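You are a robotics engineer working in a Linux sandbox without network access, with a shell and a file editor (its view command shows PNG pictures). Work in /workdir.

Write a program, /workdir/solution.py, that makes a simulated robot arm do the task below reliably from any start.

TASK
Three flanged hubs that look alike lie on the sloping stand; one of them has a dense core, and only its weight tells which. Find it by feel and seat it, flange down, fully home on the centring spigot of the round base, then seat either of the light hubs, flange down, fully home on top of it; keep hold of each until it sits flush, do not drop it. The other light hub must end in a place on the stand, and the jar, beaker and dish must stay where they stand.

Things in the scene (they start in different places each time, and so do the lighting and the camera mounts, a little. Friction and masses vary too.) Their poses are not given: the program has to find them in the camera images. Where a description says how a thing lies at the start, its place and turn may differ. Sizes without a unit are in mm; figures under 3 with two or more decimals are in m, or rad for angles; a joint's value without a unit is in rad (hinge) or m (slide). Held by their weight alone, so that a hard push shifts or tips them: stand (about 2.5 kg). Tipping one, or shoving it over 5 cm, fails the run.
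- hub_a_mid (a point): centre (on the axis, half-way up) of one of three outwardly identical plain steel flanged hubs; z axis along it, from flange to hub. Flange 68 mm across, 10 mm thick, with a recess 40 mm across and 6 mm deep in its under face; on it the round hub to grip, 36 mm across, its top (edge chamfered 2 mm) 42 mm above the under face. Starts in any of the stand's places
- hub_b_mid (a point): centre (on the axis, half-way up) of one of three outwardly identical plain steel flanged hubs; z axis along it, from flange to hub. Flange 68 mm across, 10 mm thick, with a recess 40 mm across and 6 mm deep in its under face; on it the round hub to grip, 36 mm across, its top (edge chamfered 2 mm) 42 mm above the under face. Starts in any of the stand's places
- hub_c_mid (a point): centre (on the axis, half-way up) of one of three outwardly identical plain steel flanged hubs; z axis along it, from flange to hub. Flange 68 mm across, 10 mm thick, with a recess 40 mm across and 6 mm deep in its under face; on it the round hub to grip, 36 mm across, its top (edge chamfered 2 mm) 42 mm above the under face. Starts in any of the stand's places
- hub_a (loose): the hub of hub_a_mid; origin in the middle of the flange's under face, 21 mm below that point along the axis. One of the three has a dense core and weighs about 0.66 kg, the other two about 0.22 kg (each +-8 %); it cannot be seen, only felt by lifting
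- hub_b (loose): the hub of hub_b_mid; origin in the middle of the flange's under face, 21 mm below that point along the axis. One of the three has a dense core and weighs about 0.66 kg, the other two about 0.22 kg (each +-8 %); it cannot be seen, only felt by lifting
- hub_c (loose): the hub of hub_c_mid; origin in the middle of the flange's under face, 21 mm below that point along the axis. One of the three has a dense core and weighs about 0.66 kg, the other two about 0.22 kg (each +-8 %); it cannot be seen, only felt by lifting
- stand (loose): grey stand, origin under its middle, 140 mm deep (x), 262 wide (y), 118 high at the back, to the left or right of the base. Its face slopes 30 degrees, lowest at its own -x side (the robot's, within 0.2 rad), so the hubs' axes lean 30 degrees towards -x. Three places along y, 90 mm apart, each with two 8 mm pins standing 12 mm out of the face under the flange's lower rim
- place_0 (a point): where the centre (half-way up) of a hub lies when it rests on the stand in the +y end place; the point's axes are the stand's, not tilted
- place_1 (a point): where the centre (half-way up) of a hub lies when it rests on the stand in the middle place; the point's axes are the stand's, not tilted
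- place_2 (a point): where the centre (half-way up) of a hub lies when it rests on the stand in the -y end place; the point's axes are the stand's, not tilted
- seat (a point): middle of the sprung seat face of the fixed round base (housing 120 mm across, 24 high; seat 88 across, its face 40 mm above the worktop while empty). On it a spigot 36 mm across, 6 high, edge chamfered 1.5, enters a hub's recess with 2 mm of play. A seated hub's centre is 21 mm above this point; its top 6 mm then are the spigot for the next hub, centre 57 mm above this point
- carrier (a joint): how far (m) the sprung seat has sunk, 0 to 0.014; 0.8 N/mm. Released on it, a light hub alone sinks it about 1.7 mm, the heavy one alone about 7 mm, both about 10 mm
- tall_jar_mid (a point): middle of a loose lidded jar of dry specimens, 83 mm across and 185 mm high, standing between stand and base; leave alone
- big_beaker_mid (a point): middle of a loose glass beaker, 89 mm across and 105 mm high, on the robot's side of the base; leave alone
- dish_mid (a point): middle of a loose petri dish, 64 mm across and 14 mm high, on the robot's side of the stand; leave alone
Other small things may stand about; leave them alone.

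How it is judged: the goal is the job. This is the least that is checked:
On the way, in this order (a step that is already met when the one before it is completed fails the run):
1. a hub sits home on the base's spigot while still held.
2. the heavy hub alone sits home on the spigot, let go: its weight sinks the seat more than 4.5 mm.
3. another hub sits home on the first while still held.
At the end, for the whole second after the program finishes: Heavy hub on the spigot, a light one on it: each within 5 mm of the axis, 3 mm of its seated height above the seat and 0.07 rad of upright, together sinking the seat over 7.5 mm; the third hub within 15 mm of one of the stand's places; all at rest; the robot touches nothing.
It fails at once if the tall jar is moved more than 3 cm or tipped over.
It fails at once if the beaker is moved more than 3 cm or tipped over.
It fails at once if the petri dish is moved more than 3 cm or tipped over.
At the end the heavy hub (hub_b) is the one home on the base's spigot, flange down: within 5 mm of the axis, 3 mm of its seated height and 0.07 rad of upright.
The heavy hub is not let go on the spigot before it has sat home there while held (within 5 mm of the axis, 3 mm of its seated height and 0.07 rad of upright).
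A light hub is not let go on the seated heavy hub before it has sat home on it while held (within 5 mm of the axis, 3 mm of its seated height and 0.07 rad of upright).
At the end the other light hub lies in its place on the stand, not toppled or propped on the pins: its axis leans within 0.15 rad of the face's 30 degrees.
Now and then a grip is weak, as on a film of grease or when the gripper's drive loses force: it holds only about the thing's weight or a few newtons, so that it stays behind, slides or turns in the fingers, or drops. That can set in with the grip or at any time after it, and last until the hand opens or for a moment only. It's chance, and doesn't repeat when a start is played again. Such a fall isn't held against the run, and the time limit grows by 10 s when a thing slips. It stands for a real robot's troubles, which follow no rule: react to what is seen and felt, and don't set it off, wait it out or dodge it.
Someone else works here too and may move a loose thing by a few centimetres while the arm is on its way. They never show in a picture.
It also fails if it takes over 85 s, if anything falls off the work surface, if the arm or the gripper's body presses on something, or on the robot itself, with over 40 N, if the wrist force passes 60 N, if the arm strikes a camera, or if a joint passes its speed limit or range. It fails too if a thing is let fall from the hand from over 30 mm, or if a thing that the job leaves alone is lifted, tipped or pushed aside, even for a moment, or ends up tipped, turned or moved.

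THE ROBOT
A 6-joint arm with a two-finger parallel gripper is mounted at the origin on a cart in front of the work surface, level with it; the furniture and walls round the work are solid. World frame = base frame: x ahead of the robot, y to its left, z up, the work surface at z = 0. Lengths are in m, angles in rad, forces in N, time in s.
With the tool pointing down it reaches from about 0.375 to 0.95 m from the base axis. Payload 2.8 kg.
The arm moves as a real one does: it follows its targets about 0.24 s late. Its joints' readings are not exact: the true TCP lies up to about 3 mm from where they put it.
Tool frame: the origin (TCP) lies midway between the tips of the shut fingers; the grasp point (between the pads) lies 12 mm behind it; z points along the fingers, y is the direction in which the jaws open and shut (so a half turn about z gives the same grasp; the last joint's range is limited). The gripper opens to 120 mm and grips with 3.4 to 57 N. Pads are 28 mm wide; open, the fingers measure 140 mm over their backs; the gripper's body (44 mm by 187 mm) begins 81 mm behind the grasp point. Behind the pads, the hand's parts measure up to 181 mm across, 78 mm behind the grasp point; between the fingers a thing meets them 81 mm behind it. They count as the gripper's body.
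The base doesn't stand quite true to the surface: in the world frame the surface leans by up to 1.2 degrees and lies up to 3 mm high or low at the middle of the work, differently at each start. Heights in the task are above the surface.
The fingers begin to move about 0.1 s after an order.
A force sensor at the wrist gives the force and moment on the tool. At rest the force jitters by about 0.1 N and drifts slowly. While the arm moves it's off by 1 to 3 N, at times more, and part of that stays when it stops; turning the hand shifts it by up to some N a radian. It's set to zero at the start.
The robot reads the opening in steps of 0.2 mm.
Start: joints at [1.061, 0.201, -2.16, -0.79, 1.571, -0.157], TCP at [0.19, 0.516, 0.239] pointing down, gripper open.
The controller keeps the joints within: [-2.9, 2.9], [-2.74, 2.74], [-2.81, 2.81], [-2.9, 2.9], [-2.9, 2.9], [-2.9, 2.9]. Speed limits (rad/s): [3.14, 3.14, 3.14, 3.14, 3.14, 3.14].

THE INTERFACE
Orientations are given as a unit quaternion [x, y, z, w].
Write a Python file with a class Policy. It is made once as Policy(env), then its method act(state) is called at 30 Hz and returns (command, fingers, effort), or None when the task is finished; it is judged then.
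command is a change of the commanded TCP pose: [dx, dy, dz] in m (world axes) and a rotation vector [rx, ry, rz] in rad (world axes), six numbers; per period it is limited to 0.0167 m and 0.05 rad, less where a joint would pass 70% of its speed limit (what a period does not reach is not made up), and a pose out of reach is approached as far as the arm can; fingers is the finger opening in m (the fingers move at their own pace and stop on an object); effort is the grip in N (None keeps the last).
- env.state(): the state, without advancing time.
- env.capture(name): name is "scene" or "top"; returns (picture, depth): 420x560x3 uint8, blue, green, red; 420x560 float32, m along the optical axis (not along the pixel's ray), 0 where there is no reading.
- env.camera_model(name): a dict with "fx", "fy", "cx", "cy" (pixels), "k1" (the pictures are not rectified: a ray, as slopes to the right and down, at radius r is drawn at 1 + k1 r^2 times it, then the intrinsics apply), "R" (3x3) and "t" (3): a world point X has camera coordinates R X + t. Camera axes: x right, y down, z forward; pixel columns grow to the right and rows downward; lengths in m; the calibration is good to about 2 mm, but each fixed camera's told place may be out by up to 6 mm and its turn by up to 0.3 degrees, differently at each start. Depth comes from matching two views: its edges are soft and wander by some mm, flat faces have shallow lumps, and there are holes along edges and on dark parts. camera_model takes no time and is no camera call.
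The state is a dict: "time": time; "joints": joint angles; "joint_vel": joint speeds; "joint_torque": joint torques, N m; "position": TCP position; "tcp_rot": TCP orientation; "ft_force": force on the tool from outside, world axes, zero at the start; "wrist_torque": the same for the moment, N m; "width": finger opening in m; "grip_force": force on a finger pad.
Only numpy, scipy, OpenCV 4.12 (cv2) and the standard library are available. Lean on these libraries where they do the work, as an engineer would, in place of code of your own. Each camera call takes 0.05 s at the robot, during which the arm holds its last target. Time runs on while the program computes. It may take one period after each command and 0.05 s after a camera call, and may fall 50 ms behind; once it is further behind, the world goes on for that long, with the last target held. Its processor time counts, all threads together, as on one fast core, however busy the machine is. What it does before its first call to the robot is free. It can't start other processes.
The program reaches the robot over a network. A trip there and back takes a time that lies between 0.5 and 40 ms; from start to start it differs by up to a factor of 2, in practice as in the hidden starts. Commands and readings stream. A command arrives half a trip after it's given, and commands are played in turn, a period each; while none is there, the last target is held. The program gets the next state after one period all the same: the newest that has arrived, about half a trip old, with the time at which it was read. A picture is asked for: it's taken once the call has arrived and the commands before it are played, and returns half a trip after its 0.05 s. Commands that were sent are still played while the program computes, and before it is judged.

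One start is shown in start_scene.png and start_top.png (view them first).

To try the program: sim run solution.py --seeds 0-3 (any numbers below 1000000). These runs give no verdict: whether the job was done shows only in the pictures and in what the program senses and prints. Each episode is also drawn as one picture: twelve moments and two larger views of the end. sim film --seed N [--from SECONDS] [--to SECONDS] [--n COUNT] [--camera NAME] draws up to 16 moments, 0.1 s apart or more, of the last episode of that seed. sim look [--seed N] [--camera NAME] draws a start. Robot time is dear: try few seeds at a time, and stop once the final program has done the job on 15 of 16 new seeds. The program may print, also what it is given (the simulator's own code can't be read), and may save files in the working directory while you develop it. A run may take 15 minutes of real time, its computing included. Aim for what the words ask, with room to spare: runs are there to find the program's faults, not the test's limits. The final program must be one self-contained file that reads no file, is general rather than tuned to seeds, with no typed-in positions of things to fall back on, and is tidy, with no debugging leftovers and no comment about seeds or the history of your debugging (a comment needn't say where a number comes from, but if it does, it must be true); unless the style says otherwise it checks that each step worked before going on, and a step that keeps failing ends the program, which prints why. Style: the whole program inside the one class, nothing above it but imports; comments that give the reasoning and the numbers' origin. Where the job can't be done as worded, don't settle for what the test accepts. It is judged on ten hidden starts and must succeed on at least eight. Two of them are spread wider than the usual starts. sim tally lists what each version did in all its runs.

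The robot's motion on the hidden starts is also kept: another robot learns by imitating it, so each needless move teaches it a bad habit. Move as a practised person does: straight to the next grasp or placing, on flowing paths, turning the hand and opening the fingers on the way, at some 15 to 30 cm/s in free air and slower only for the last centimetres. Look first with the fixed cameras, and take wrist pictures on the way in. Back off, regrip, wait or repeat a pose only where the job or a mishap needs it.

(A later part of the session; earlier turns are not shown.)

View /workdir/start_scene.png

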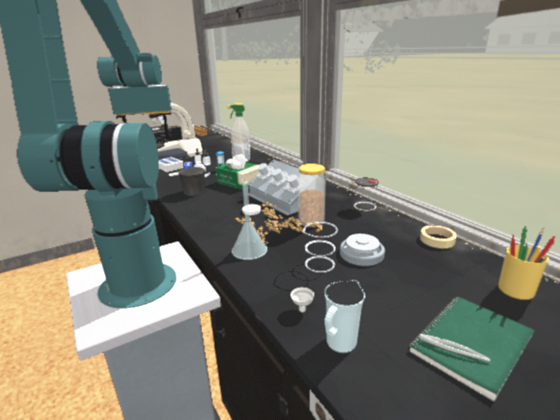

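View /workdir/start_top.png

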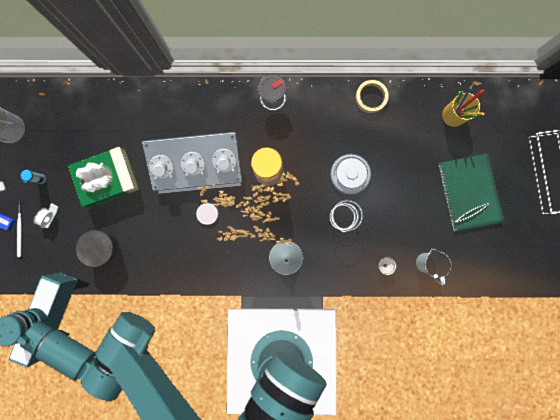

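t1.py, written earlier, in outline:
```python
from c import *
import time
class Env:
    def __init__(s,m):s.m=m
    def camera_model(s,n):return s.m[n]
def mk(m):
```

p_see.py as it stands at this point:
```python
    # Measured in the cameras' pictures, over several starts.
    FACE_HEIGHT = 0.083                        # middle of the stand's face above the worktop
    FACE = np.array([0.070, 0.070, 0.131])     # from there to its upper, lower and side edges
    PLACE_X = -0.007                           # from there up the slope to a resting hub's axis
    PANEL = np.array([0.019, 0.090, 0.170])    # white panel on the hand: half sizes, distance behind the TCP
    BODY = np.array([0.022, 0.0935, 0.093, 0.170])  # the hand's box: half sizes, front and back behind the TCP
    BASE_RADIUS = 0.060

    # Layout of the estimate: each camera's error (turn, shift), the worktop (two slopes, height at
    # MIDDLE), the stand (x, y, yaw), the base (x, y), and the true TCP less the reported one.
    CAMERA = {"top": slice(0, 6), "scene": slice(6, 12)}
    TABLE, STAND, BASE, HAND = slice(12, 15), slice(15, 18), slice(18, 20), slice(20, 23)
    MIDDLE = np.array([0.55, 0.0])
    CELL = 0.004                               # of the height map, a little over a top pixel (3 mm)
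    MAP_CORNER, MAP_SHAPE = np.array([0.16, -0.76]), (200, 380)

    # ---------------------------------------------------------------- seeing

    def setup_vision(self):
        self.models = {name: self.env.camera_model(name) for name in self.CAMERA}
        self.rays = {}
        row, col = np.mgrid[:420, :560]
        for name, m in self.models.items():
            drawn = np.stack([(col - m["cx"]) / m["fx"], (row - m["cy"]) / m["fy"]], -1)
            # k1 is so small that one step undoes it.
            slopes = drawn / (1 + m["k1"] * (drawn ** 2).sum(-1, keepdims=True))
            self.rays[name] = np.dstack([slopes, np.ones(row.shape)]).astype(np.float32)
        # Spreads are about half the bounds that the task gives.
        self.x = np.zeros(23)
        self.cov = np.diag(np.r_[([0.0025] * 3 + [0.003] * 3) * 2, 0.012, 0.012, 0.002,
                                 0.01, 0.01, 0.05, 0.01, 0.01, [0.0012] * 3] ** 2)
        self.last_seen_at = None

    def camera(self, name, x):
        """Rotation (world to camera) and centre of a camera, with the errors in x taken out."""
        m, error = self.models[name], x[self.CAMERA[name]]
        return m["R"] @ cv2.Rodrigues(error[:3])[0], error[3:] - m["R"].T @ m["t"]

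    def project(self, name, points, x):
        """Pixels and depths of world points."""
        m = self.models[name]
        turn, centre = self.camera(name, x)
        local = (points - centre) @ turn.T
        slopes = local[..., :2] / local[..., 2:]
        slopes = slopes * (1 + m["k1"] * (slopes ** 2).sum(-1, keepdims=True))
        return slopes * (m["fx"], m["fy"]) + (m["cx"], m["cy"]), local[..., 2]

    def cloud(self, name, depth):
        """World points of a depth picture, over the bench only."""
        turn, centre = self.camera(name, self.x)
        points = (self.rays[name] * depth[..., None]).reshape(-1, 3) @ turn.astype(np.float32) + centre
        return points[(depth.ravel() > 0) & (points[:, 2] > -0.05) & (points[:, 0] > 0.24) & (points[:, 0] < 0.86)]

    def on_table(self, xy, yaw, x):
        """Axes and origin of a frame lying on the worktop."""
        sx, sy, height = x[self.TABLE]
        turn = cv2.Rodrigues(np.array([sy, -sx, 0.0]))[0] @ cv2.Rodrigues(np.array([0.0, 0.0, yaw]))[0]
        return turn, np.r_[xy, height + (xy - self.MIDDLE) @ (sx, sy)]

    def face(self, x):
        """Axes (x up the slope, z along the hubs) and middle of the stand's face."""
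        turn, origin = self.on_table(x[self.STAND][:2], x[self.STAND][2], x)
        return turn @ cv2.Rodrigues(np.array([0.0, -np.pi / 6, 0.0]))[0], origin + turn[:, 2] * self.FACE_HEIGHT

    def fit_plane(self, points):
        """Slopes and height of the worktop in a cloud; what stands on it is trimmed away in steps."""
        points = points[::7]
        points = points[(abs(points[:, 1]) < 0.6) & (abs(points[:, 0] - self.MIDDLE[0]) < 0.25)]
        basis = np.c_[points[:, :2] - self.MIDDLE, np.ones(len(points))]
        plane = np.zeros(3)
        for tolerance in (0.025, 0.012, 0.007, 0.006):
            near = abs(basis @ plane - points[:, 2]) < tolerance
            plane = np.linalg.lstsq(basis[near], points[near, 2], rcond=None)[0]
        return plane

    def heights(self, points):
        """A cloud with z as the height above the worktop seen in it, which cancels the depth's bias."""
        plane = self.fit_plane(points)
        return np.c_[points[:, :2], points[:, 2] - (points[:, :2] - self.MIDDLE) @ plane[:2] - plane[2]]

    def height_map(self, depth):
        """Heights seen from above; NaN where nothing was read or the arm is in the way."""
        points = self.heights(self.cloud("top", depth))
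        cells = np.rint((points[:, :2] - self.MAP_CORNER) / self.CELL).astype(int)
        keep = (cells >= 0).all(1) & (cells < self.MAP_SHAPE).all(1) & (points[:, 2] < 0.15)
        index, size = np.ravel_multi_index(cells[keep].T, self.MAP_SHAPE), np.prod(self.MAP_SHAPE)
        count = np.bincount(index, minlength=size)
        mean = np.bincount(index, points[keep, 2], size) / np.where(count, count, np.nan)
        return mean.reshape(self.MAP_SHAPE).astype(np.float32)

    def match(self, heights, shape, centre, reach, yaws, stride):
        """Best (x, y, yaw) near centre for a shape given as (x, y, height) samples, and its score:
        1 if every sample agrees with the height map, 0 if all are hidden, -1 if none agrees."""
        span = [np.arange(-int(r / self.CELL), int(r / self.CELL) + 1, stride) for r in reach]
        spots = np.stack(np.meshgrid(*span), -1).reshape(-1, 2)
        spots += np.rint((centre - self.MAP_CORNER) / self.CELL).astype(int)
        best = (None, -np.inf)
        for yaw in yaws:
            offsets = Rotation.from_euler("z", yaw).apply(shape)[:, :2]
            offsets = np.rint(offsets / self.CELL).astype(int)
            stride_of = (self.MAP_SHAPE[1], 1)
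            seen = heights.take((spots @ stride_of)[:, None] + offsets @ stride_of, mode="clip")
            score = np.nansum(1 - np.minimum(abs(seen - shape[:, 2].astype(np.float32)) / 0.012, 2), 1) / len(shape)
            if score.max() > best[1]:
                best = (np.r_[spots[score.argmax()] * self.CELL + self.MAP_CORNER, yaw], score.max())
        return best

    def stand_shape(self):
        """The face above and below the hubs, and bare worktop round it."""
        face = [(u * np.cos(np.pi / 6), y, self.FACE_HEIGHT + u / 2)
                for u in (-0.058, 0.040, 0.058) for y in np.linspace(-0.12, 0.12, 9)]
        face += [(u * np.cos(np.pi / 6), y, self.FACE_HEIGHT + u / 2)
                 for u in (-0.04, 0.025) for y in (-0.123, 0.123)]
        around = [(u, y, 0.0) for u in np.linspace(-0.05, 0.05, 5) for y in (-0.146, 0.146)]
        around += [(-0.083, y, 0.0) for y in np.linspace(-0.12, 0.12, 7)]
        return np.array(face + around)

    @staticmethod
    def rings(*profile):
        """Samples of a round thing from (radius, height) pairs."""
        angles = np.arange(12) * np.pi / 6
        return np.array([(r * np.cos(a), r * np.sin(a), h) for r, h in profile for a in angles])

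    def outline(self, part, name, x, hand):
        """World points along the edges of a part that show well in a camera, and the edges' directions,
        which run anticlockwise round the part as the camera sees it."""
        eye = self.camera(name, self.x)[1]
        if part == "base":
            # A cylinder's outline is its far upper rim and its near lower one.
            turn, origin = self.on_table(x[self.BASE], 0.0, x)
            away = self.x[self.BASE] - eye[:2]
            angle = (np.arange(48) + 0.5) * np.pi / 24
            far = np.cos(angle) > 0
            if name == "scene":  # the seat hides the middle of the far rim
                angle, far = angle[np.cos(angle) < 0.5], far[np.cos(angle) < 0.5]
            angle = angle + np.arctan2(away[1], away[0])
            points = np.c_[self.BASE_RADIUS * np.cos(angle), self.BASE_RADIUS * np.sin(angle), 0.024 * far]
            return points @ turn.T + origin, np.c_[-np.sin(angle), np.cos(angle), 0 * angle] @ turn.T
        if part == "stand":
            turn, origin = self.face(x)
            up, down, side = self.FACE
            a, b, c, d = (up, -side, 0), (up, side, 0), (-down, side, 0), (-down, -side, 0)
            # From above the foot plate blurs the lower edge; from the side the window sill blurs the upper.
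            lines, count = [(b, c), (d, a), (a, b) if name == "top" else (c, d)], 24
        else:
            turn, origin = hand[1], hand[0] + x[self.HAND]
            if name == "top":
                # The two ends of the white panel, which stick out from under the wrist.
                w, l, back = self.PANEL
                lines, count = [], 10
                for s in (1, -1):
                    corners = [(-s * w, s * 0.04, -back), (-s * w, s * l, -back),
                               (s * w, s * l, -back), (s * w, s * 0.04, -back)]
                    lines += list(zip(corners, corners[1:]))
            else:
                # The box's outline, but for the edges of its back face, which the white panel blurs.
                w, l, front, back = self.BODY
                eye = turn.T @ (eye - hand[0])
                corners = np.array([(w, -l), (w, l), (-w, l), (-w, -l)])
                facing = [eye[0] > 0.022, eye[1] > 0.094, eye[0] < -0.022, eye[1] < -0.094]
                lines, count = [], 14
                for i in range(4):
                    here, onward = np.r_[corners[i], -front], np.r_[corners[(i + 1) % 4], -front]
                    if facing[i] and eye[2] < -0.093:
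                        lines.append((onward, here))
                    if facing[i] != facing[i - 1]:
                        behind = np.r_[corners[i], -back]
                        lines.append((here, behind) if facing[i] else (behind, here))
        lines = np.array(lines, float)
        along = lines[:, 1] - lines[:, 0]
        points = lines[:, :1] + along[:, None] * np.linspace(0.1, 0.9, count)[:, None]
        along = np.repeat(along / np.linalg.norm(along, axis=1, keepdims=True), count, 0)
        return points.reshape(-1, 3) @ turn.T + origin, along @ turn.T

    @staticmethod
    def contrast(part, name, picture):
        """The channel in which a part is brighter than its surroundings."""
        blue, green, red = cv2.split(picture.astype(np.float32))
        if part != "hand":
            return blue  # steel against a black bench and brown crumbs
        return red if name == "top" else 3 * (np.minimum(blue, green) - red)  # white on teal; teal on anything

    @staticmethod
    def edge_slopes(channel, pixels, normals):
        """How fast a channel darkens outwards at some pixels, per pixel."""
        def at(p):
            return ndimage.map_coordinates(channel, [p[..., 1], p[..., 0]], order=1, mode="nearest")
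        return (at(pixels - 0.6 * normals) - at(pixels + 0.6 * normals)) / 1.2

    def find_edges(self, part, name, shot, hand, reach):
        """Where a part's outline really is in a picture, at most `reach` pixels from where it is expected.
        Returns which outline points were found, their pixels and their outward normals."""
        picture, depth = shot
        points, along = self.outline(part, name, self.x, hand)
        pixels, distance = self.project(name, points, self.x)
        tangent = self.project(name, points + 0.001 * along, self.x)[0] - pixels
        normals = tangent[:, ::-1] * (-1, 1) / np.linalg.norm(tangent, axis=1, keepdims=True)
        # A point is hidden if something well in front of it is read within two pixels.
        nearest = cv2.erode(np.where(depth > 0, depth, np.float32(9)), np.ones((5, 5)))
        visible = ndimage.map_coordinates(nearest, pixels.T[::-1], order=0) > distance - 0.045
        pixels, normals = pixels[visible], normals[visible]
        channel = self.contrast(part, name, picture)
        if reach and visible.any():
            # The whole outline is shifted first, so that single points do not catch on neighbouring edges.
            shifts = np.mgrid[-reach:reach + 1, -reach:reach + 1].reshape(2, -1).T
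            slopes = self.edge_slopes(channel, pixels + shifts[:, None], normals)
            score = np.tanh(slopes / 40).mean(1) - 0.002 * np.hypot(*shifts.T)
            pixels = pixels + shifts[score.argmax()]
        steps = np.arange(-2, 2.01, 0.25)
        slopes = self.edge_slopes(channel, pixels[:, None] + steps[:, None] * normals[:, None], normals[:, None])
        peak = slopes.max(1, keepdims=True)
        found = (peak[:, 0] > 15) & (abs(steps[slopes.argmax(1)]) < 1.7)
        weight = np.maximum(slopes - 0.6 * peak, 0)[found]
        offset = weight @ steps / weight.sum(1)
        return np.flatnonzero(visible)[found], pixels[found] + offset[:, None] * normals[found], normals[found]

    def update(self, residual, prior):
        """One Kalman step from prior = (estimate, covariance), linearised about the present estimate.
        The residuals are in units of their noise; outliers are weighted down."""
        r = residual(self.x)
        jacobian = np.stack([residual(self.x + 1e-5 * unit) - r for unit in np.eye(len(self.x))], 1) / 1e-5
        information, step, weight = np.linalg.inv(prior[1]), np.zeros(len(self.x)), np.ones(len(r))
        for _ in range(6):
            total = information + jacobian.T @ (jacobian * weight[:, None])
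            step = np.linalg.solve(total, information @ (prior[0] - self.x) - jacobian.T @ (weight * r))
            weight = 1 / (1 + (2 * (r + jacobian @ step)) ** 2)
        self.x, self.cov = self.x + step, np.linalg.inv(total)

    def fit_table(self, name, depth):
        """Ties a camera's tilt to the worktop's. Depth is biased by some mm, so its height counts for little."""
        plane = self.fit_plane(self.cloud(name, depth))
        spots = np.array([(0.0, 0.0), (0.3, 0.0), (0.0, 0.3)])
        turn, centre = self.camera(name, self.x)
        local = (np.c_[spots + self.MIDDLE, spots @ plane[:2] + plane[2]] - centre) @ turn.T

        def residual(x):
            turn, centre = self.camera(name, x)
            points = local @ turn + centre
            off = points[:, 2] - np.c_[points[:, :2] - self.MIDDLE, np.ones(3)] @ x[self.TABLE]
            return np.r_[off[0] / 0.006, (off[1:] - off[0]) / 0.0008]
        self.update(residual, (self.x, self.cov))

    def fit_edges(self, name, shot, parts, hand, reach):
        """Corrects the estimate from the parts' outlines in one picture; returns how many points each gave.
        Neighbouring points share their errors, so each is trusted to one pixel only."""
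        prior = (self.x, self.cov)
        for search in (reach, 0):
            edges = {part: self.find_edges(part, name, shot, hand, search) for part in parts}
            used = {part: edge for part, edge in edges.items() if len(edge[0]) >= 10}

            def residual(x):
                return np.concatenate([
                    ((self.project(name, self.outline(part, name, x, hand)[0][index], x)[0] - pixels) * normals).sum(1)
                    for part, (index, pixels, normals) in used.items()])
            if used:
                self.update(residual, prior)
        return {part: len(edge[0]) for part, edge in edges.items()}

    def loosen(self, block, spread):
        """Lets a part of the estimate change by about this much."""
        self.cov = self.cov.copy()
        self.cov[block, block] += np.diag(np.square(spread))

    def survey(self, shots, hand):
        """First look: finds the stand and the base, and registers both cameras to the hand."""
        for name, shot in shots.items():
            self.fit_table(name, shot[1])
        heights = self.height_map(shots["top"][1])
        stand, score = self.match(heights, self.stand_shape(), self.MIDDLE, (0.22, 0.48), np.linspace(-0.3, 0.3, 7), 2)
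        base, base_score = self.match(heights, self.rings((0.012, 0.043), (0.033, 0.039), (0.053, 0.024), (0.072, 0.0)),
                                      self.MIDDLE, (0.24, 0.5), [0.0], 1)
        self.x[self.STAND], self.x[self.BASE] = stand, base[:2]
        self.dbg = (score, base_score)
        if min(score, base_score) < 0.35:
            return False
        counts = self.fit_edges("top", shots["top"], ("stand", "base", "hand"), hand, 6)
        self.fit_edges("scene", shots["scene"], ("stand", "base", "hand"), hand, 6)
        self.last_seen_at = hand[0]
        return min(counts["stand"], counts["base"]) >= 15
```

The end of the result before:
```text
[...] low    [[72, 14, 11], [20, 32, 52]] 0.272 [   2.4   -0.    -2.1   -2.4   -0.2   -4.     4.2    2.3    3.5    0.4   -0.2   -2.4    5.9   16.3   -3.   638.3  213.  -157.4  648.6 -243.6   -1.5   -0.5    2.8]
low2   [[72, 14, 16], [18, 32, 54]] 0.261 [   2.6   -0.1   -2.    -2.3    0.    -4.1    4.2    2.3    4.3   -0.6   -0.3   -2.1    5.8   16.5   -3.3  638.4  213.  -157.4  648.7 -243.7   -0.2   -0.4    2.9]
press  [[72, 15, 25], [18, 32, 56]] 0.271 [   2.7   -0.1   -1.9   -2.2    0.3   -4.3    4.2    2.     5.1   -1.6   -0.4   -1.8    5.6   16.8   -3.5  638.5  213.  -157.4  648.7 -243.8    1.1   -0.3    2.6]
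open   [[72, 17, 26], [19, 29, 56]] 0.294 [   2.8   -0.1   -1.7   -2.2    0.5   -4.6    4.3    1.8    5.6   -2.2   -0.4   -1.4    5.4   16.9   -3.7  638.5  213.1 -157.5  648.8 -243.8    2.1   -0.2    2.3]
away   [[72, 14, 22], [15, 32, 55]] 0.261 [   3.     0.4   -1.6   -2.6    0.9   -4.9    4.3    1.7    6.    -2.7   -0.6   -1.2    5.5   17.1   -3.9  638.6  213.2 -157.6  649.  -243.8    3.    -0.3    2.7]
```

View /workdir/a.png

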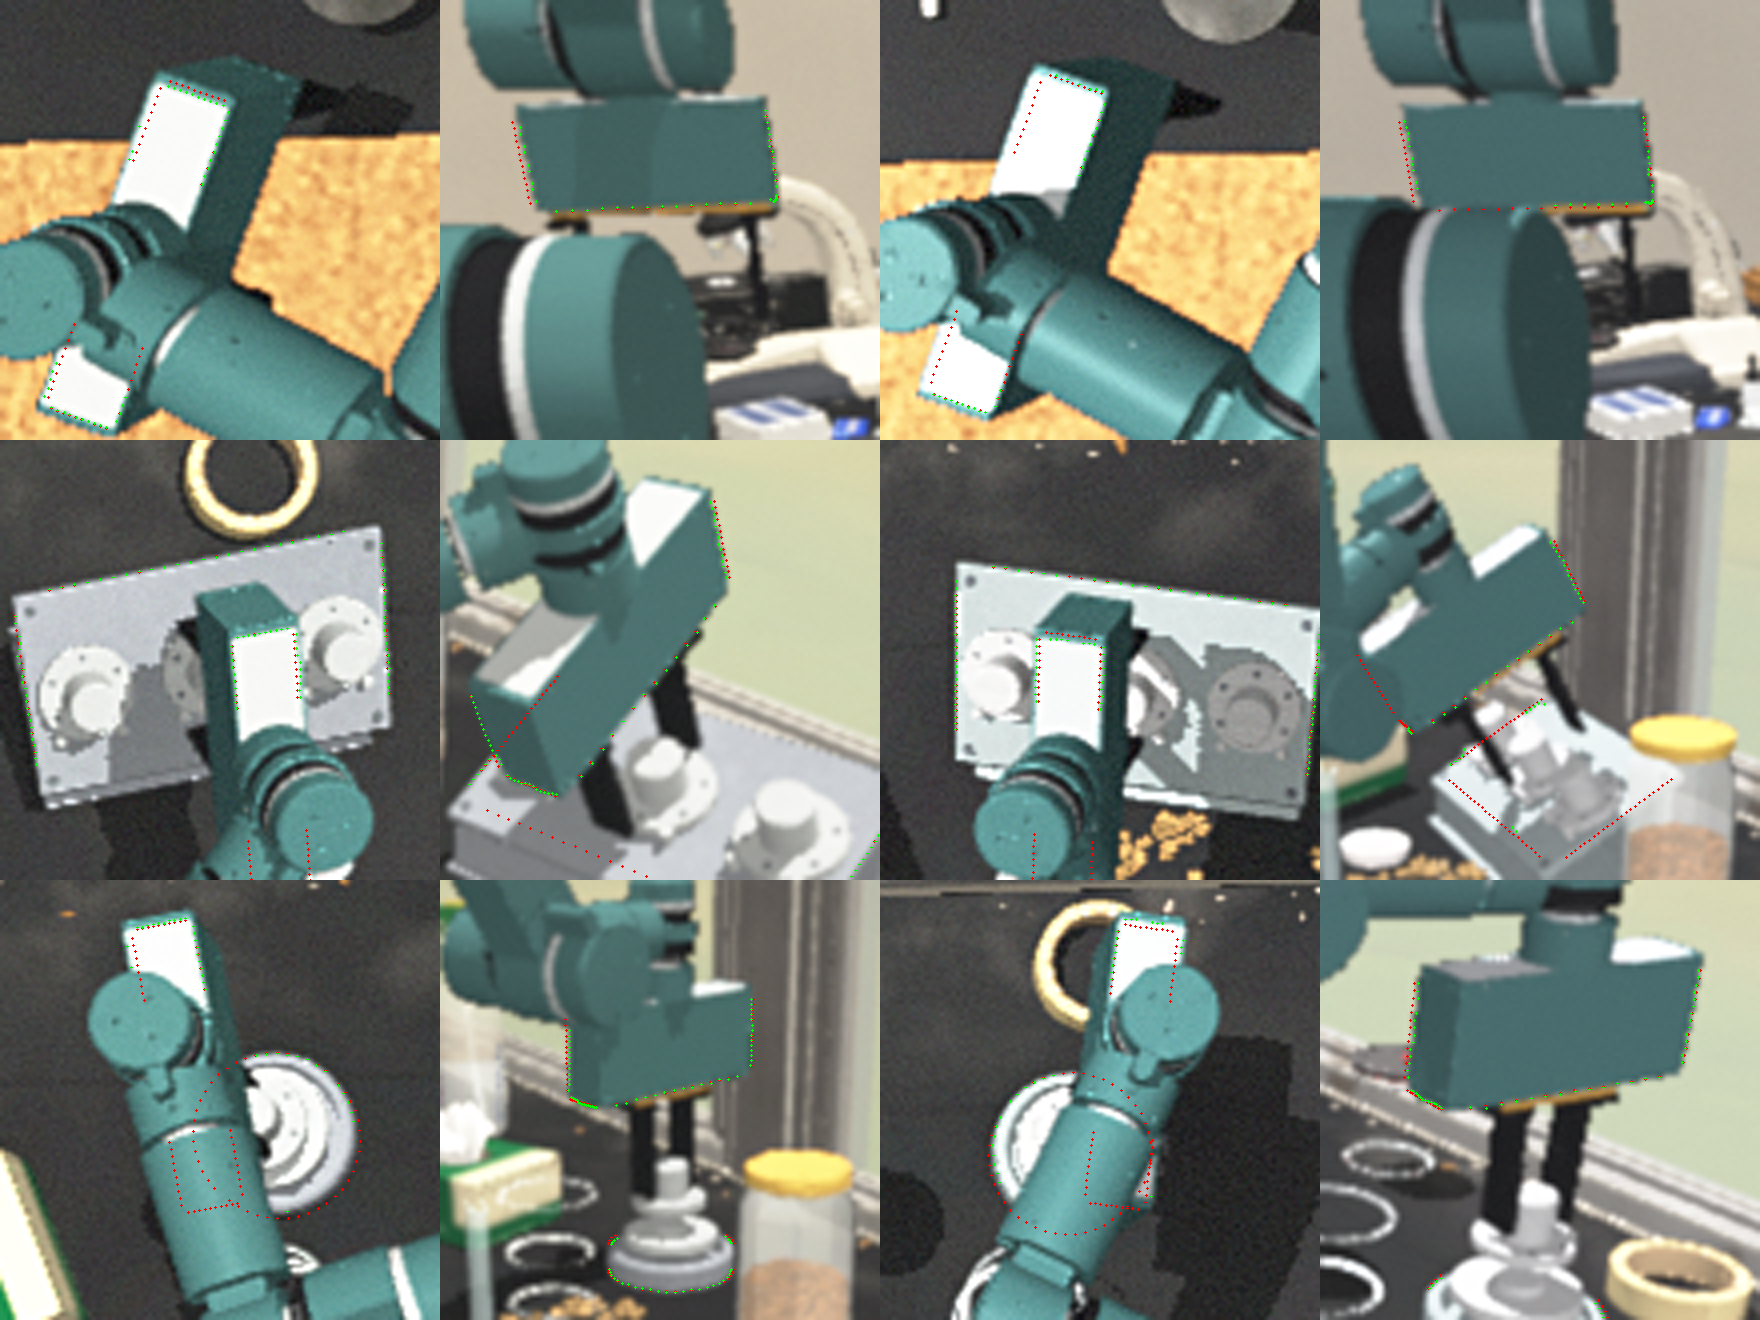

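```bash
cd /workdir; sed -i 's/self.BASE_RADIUS \* np.sin(angle), 0.024 \* far\]/self.BASE_RADIUS * np.sin(angle),\n                           np.where(far, 0.024, self.NEAR[int(name == "top")])]/; s/^    BASE_RADIUS = 0.060/    BASE_RADIUS = 0.060\n    NEAR = np.array([0.0, 0.012])/' p_see.py
cat > fit.py <<'E'
from t1 import *
import sys
np.set_printoptions(precision=2)
def setg(g):
    P=Policy;P.FACE_HEIGHT=g[0];P.FACE=g[1:4];P.PANEL=g[4:7];P.BODY=np.r_[g[7:10],.165];P.BASE_RADIUS=g[10];P.NEAR=g[11:13]
g=np.array([.083,.070,.078,.131,.022,.089,.170,.024,.091,.093,.060,0,.012])
eps=[]
for i in (0,2,4,5):
    d=load(i);eps.append(({n:d[n+'_m'] for n in('top','scene')},[(d['st'],{n:d[n][0] for n in('top','scene')})]))
for f in sorted(glob.glob('data/e_*')):
    d=pickle.load(open(f,'rb'));eps.append((d['m'],[(st,dict(top=t,scene=s)) for tag,st,t,s in d['pics'] if tag in('start','up','hover','pre','lift','lift3','over','low','low2','away')]))
for f in sorted(glob.glob('data/r_*')):
    d=pickle.load(open(f,'rb'))
    if d.get('rest'): eps.append((d['m'],d['rest']))
setg(g);ps=[]
for m,L in eps:
    p=mk(m);p.x0=p.x.copy();p.c0=p.cov.copy()
    for n in L[0][1]:p.fit_table(n,L[0][1][n][1])
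    p.I=np.linalg.inv(p.cov);p.I[15:20,15:20]=np.eye(5)*1e-3;p.xp=p.x.copy()
    p.x,p.cov=p.x0.copy(),p.c0.copy();p.survey(L[0][1],hp(L[0][0]));ps.append(p)
for it in range(7):
    H=np.eye(13)/.01**2;b=np.zeros(13);back=[];stats={}
    for p,(m,L) in zip(ps,eps):
        E=[(part,n,hp(st),p.find_edges(part,n,sh[n],hp(st),3 if it<3 else 0)) for st,sh in L for n in sh for part in('stand','base','hand')]
        E=[e for e in E if len(e[3][0])>=10]
        def res(x):return [((p.project(n,p.outline(part,n,x,h)[0][i],x)[0]-u)*nn).sum(1)/(1 if part=='hand' else len(L)**.5*.7) for part,n,h,(i,u,nn) in E]
        rr=res(p.x);r=np.concatenate(rr)
        for e,a in zip(E,rr):stats.setdefault(e[:2],[]).extend(a*(1 if e[0]=='hand' else len(L)**.5*.7))
        Jx=np.stack([np.concatenate(res(p.x+1e-5*u))-r for u in np.eye(23)],1)/1e-5
        Jg=[]
        for u in np.eye(13):setg(g+1e-5*u);Jg.append((np.concatenate(res(p.x))-r)/1e-5)
        setg(g);Jg=np.array(Jg).T;w=1/(1+(r*(1 if it<2 else 2))**2)
        A=p.I+Jx.T@(Jx*w[:,None]);B=Jx.T@(Jg*w[:,None]);bx=p.I@(p.xp-p.x)-Jx.T@(w*r)
        H+=Jg.T@(Jg*w[:,None])-B.T@np.linalg.solve(A,B);b+=-Jg.T@(w*r)-B.T@np.linalg.solve(A,bx);back.append((A,B,bx))
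    dg=np.linalg.solve(H,b);g=g+dg;setg(g)
    for p,(A,B,bx) in zip(ps,back):p.x=p.x+np.linalg.solve(A,bx-B@dg)
    print(g*1e3)
print(np.sqrt(np.diag(np.linalg.inv(H)))*1e3)
print({k:(len(v),round(float(np.median(np.abs(v))),2)) for k,v in stats.items()})
for p in ps:print(p.x*1e3)
# hub position on the face
S=0
for p,(m,L) in zip(ps,eps):
    F,o=p.face(p.x);out=[]
    for z in(.010,.042):
        a,b=np.mgrid[.08:-.08:-.0005,.14:-.14:-.0005]
        u=p.project('top',np.stack([a,b,a*0+z],-1)@F.T+o,p.x)[0].astype('f4')
        out.append(cv2.remap(L[0][1]['top'][0].astype('f4'),u[...,0],u[...,1],cv2.INTER_CUBIC))
    S=S+np.hstack(out)
from scipy.optimize import minimize
G=S[...,2].astype(float)
for cx in (100,280,460):
  for off,r in((0,68),(560,34)):
    def f(x):
        t=np.linspace(0,2*np.pi,60);c=lambda r:ndi.map_coordinates(G,[x[1]+r*np.sin(t),x[0]+off+r*np.cos(t)],order=1)
        return -(c(r-4)-c(r+4)).mean()
    x=minimize(f,[cx,170],method='Nelder-Mead').x;print(off,np.r_[.14-x[0]*.0005,.08-x[1]*.0005]*1e3)
rows=[]
for p,(m,L) in list(zip(ps,eps))[4:6]:
    for k in(0,4,8):
        st,sh=L[k];h=hp(st);rows.append([draw(p,n,sh[n],h,('stand','base','hand'),h[0]+[0,0,.06]) for n in sh])
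cv2.imwrite('a.png',np.vstack([np.hstack(rows[i]+rows[i+3]) for i in range(3)]))
E
OMP_NUM_THREADS=1 python3 fit.py
```

View /workdir/a.png

```text
[ 83.09  71.35  79.3  131.1   21.14  88.13 182.55  21.53  91.53 100.26  58.98   2.33  18.4 ]
[ 83.1   71.44  79.39 131.13  20.92  88.06 183.2   21.19  91.68 100.89  58.95   2.66  19.18]
[ 83.04  71.35  79.33 131.12  20.91  88.02 183.15  21.14  91.68 100.95  58.93   2.69  19.1 ]
[ 83.    71.33  79.32 131.13  20.92  88.01 183.11  21.1   91.71 101.01  58.93   2.69  19.11]
[ 82.99  71.32  79.32 131.13  20.92  88.01 183.08  21.08  91.72 101.02  58.93   2.68  19.1 ]
[ 82.99  71.32  79.32 131.12  20.92  88.01 183.07  21.07  91.72 101.03  58.93   2.68  19.1 ]
[ 82.99  71.32  79.32 131.12  20.92  88.01 183.06  21.07  91.73 101.03  58.93   2.68  19.1 ]
[3.4  6.67 6.67 0.14 0.11 0.16 0.64 0.29 0.18 0.66 0.2  0.76 2.71]
{('stand', 'top'): (1654, 0.11), ('base', 'top'): (941, 0.11), ('hand', 'top'): (848, 0.16), ('stand', 'scene'): (1258, 0.08), ('base', 'scene'): (676, 0.12), ('hand', 'scene'): (1239, 0.18)}
[  -1.62   -0.28    0.45   -0.25    1.44   -0.12   -1.2    -0.01    1.31    0.63   -2.35    2.5    16.01    2.75   -0.23  592.4  -311.78   33.85  586.55  157.77   -0.06    0.14   -0.3 ]
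[   0.67   -2.28   -1.33   -2.94   -1.35   -1.3     2.86   -0.54   -0.83   -0.7     3.07   -2.57   -5.19   13.17    0.65  530.75  242.85 -194.57  533.24 -203.38    0.58   -0.27    0.38]
[   1.13    0.36   -2.12   -0.98   -0.3     4.69   -0.85   -0.77    1.7    -0.38    1.59   -0.08   -3.56   15.29   -1.23  451.67 -199.57  -84.19  484.84  301.26    0.22   -0.22   -0.3 ]
[   0.81    1.53   -3.12    0.81   -1.42    3.63   -0.22   -1.      4.01    0.84    1.75   -1.28  -15.1    -4.31   -0.16  573.66  171.05 -165.8   551.3  -314.09   -0.26   -0.05   -0.32]
[   3.28    3.55    0.     -0.71   -3.2     2.      2.64    1.94   -0.85   -0.27    3.78    1.83  -12.25   -1.29   -0.65  635.15 -220.01  182.63  639.84  283.5     0.16   -0.09   -0.38]
[   2.26    0.35   -1.     -4.89    0.91   -2.44    4.45    1.89    0.7     2.79   -0.49    3.33    6.31   14.78   -0.44  635.16  213.85 -155.97  647.16 -242.81    0.33   -0.07    0.02]
0 [89.83 -4.58]
560 [90.04 -3.89]
0 [ 0.02 -4.95]
560 [ 0.03 -4.17]
0 [-90.04  -5.19]
560 [-89.76  -4.49]
```

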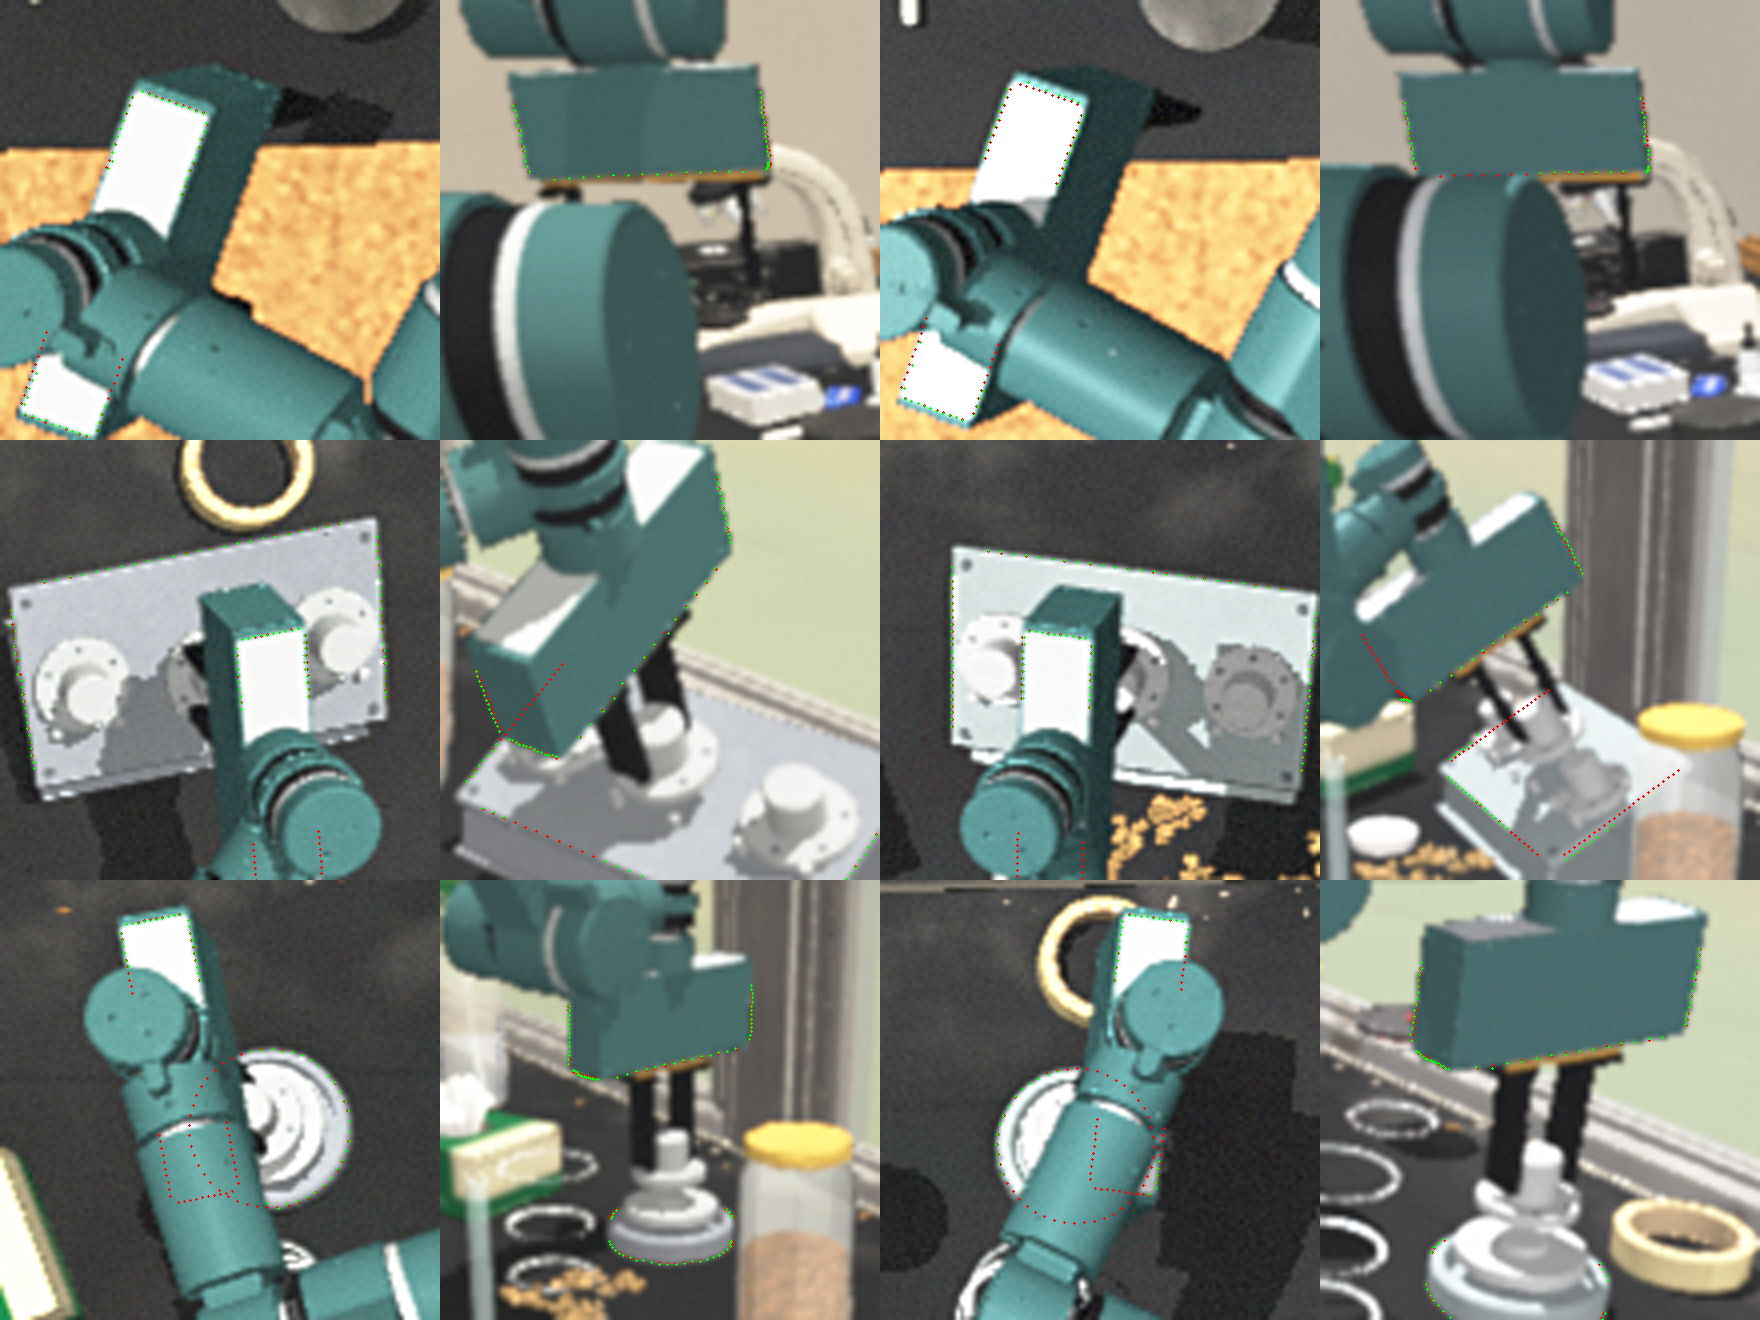

